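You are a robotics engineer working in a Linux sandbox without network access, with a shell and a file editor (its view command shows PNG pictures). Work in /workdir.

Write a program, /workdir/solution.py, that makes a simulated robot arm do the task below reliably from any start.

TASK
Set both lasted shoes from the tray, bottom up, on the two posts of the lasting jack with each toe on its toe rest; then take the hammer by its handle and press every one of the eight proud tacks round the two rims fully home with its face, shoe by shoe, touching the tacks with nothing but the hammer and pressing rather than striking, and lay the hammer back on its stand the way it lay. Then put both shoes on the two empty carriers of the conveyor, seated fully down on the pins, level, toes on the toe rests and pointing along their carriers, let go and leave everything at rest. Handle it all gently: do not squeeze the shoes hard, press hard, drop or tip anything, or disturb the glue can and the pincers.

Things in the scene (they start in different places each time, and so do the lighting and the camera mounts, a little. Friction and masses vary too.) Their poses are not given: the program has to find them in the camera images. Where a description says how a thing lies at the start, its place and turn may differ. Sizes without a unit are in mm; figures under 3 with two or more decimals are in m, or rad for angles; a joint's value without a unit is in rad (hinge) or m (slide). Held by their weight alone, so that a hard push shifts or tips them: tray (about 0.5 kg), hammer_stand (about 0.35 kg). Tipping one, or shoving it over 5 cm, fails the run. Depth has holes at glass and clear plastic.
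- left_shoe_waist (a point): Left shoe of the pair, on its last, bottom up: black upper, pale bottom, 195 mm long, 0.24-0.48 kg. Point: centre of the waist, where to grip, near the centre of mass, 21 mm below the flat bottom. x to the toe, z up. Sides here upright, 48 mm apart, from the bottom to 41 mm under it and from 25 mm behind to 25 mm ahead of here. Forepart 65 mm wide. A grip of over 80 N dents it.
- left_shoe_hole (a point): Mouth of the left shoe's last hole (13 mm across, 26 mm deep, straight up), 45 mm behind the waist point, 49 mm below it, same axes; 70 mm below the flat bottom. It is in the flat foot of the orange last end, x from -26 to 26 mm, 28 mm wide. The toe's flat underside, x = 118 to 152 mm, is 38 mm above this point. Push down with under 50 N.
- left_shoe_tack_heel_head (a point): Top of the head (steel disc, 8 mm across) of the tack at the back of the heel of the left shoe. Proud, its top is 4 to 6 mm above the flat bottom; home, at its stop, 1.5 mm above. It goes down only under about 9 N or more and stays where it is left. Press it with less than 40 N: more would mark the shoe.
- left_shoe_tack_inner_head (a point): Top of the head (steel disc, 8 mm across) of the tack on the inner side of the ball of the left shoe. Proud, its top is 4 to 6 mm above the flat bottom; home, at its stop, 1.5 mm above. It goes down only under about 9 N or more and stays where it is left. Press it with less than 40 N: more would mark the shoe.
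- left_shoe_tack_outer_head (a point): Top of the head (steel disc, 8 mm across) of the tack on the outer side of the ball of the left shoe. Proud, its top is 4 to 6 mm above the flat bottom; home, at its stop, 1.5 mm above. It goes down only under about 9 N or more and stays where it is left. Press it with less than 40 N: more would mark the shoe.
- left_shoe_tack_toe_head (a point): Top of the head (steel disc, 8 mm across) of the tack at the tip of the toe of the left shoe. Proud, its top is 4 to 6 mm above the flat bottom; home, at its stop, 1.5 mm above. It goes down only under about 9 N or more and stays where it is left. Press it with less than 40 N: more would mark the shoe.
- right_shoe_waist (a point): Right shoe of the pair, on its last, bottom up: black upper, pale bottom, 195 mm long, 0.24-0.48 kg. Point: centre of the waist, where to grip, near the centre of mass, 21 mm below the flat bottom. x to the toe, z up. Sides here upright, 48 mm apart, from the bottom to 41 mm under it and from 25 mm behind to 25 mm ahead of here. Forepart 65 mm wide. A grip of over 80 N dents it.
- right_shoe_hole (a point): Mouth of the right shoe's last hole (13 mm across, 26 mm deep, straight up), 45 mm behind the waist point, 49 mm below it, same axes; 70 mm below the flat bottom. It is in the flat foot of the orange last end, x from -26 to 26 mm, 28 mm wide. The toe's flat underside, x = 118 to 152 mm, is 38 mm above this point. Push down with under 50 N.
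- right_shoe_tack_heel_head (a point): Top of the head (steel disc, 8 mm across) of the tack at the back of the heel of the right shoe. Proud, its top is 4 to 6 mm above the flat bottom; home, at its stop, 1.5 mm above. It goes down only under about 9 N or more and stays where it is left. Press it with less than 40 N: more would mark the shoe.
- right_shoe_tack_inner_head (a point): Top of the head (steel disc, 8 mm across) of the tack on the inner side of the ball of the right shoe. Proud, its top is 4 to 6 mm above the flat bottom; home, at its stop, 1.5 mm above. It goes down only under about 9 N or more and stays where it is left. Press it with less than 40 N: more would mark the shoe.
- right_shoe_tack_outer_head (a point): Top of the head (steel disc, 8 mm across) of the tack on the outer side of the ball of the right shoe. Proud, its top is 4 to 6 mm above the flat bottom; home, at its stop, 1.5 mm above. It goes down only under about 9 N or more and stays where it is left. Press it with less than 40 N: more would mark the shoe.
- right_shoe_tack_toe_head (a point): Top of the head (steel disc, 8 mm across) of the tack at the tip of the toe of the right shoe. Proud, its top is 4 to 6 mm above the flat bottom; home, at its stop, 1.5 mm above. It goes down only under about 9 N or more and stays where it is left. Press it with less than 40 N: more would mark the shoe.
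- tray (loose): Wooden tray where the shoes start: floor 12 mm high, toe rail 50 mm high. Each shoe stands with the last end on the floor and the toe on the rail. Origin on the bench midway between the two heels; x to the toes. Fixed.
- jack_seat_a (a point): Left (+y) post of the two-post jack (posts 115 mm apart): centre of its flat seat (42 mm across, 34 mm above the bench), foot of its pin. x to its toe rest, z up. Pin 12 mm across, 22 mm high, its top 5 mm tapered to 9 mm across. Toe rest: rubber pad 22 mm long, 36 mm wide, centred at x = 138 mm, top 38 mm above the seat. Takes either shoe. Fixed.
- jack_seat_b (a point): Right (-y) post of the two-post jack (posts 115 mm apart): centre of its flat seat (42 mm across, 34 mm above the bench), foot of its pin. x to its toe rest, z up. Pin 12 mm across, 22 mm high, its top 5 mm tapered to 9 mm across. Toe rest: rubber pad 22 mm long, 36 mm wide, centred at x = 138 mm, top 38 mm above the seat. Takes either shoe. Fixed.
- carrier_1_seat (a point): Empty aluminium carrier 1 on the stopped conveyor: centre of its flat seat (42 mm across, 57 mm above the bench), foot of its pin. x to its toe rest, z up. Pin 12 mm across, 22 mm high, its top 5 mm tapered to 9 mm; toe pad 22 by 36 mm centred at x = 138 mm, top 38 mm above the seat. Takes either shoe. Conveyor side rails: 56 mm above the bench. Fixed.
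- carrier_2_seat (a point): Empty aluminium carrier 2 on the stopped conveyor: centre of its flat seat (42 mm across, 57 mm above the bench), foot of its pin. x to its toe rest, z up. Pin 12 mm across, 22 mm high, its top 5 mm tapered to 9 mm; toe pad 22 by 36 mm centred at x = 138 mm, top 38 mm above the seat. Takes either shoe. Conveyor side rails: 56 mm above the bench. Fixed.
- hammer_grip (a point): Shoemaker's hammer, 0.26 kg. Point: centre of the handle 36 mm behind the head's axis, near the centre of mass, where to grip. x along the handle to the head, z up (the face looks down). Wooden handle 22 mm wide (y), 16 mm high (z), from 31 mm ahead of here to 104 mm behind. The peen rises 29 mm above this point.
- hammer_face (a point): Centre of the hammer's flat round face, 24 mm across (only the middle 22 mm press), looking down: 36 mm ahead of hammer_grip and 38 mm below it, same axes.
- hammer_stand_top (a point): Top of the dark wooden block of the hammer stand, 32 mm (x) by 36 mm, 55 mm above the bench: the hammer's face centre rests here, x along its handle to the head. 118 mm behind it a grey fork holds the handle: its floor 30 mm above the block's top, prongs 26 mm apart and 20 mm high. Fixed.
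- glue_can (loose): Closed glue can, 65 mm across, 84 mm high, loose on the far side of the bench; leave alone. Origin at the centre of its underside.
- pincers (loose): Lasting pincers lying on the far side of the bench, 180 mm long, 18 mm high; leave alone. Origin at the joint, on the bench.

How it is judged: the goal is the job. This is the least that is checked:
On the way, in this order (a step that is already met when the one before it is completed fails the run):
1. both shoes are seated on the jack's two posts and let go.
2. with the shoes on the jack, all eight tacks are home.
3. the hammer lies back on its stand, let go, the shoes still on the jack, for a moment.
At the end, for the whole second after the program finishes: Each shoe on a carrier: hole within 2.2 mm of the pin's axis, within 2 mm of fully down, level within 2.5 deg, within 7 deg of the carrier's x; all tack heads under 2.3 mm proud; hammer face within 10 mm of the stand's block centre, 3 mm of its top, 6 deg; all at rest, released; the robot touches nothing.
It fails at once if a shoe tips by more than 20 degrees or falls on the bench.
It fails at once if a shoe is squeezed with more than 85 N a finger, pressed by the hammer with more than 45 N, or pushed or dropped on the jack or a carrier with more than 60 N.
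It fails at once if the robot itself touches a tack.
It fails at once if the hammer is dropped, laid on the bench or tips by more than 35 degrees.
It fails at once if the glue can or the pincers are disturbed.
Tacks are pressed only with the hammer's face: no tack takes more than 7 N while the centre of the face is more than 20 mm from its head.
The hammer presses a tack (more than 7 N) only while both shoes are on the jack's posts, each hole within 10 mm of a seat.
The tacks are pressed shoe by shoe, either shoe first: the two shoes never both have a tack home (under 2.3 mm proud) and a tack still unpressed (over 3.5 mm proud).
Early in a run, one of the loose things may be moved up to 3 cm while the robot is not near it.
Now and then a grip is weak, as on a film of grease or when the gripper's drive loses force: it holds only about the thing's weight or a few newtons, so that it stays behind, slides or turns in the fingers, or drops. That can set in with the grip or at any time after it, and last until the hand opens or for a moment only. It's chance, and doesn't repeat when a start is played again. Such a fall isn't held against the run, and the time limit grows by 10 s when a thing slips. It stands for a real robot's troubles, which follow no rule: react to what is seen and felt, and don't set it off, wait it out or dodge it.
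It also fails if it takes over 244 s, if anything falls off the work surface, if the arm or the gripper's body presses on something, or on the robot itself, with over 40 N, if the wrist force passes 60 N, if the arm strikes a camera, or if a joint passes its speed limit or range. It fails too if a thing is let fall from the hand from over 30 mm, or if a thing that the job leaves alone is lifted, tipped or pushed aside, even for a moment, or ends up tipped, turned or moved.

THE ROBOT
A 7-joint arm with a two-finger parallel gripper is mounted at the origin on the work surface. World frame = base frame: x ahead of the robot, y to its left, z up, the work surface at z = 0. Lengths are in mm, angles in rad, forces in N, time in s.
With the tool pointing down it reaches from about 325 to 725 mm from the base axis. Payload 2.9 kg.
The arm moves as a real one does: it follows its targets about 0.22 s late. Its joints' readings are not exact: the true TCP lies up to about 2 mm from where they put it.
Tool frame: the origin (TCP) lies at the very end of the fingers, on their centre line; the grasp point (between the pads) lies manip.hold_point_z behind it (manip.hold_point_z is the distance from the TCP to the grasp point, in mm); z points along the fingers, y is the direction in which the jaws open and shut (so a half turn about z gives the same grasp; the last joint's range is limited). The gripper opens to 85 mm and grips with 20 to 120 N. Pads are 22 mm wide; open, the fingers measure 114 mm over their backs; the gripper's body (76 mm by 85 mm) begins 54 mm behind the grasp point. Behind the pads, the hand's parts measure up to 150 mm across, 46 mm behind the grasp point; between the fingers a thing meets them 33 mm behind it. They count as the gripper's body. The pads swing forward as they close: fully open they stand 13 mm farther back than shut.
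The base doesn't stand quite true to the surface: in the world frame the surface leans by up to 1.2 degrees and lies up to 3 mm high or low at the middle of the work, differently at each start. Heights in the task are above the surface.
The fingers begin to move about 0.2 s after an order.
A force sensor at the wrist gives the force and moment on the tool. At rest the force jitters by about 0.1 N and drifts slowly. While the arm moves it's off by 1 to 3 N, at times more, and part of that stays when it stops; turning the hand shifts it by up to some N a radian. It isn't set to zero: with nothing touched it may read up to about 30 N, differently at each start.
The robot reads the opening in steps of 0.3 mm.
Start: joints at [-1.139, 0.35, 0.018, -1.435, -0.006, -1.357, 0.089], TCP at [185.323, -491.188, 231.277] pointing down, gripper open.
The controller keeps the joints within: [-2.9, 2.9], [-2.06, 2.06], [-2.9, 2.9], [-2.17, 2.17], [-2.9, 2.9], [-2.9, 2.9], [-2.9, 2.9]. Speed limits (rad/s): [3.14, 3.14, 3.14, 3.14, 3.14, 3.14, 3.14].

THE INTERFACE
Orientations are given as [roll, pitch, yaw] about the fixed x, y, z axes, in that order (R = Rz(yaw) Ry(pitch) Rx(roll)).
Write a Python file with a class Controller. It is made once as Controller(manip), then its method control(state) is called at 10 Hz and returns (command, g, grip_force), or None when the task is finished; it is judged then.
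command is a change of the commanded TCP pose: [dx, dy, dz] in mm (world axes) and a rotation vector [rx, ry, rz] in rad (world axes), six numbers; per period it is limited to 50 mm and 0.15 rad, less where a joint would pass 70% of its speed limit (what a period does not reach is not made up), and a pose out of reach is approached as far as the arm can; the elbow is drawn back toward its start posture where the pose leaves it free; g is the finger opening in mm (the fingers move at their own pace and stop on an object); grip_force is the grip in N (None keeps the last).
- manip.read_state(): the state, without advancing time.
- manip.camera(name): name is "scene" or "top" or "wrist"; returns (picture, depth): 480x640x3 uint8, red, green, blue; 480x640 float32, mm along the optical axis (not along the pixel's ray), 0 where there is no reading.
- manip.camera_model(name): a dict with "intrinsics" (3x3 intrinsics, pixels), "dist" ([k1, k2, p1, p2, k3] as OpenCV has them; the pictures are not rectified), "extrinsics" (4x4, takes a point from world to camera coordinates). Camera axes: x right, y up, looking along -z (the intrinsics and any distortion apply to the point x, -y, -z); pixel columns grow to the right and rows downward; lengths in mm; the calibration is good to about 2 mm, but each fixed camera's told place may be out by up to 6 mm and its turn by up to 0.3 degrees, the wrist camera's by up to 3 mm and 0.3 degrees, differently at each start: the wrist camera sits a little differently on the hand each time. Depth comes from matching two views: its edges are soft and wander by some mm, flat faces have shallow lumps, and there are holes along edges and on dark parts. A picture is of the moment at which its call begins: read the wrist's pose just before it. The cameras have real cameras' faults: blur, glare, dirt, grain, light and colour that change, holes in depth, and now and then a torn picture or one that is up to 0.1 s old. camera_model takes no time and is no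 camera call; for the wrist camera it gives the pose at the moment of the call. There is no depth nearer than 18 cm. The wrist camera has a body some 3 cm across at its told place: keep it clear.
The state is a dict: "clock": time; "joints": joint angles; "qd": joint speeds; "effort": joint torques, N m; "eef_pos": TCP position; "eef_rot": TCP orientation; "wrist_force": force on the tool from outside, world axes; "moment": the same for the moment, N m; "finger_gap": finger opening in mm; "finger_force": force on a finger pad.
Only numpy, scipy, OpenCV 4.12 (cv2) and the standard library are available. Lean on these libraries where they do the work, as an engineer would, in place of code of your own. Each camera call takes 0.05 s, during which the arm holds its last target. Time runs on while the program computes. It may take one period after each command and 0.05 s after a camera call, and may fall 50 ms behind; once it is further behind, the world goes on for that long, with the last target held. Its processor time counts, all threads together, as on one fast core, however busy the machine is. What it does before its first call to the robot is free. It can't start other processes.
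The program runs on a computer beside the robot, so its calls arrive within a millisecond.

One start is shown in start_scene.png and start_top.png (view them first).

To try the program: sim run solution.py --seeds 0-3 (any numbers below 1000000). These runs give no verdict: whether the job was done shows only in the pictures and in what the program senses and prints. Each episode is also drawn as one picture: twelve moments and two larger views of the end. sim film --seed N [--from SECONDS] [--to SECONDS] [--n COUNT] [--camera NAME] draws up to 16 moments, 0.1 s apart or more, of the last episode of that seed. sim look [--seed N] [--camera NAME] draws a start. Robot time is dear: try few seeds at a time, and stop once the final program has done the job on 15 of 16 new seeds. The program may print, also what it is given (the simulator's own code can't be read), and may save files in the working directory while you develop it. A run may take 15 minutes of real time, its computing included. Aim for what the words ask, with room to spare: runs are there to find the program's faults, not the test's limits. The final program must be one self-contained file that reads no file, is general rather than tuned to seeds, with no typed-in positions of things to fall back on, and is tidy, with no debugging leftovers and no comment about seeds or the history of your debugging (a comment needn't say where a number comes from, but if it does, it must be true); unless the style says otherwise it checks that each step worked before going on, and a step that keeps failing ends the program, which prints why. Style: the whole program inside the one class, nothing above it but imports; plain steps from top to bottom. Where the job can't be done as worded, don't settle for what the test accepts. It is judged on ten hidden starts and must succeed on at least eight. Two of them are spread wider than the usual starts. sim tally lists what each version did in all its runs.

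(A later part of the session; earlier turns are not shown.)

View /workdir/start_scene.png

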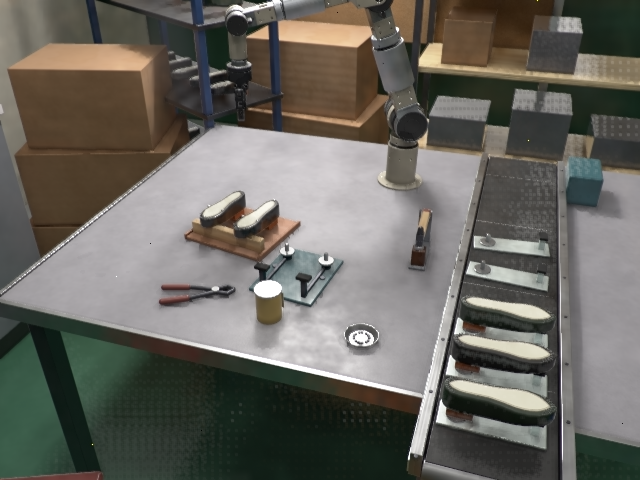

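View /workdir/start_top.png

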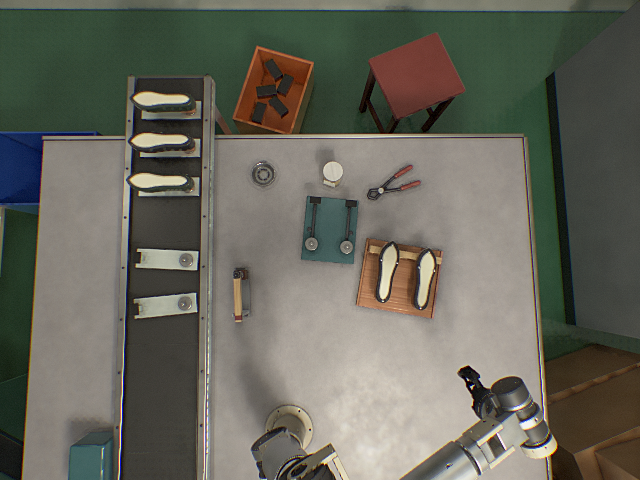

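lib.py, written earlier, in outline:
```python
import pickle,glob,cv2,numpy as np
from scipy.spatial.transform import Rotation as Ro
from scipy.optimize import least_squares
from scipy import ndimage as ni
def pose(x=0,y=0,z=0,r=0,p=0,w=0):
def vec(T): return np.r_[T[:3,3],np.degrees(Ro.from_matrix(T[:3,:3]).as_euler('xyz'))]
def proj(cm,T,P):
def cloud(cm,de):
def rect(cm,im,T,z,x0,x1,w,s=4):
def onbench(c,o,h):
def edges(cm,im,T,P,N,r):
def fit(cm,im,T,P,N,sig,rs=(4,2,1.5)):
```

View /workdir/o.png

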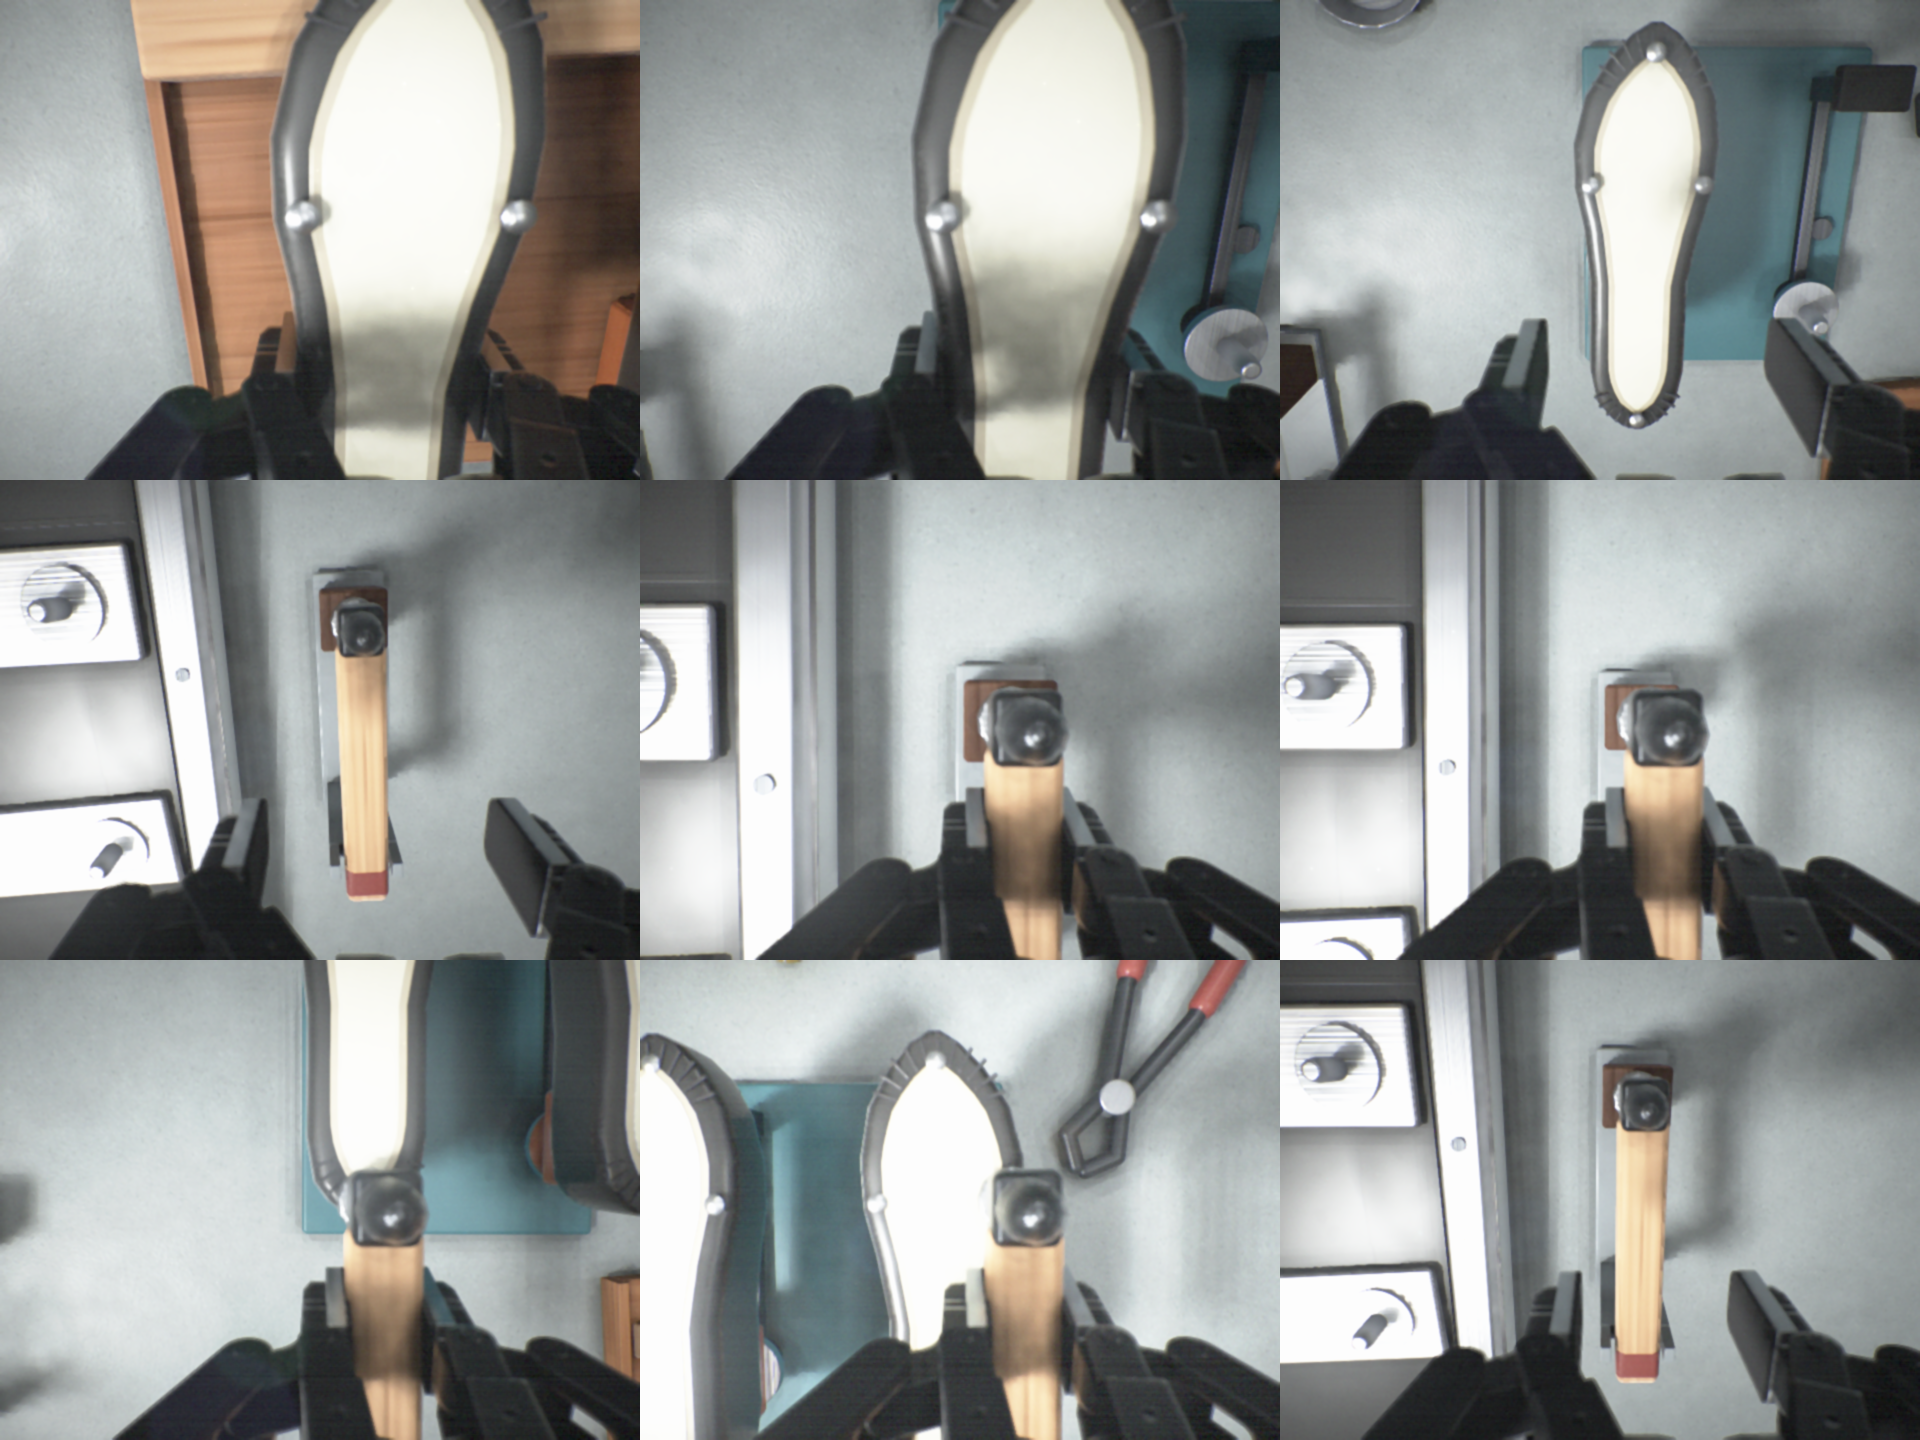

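```bash
cd /workdir; cat > v8.py <<'E'
from lib import *
O=[]
for f in sorted(glob.glob('d/w_*.pkl')):
  log,pics,F=pickle.load(open(f,'rb'))
  for j in (10,11):
    n,st,cm,im,de=pics[j];T=onbench(F['plane'],F['ham'],101);L=(cloud(cm,de)-T[:3,3])@T[:3,:3];b=(de>0)&(abs(L[...,2]+101)<9);T=T@pose(z=np.median(L[...,2][b])+100.6)
    r=rect(cm,im,T,0,-110,110,25,10).astype('f');w=r[...,0]-r[...,2]
    out=[]
    for v in (800,1500):
        d=ni.gaussian_filter1d(w[v-50:v+50].mean(0),3,order=1);a,c=d.argmax(),d.argmin();out.append((c-a)/10);m=(a+c)//2
    g=ni.gaussian_filter1d(r[:,m-40:m+40,1].mean(1),3,order=1);band=1500+g[1500:1850].argmin();
    d=ni.gaussian_filter1d(w[700:800].mean(0),3,order=1);m=d.argmax()
    h=ni.gaussian_filter1d(r[:,m+30:m+50,0].mean(1),3,order=1);head=450+h[450:800].argmax()
    e=ni.gaussian_filter1d(w[:,m+80:m+140].mean(1),3,order=1);end=band+100+e[band+100:band+220].argmin()
    print(j,out,(band-head)/10,(end-band)/10)
L=pickle.load(open('d/r_14006.pkl','rb'));t,c,p,tool=L['pic'][14]
G=pose(-33,0,38,0,-.26)@pose(z=-18.7)@pose(r=np.pi);T=tool@np.linalg.inv(G)
o=rect(c,p,T,46,-110,30,25,6)[...,::-1].copy()
for x in range(-100,21,10):cv2.line(o,(0,(30-x)*6),(15 if x else 40,(30-x)*6),(0,255,0),1)
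cv2.imwrite('o.png',o)
E
python3 v8.py
```

View /workdir/o.png

```text
10 [np.float64(22.1), np.float64(22.0)] 110.3 17.7
11 [np.float64(22.3), np.float64(21.9)] 110.5 17.1
10 [np.float64(22.0), np.float64(22.0)] 111.3 16.8
11 [np.float64(21.8), np.float64(22.2)] 111.7 17.3
10 [np.float64(22.5), np.float64(22.5)] 111.8 17.2
11 [np.float64(22.4), np.float64(22.5)] 112.2 16.0
10 [np.float64(22.3), np.float64(22.6)] 110.6 17.4
11 [np.float64(22.0), np.float64(22.5)] 110.9 15.7
```

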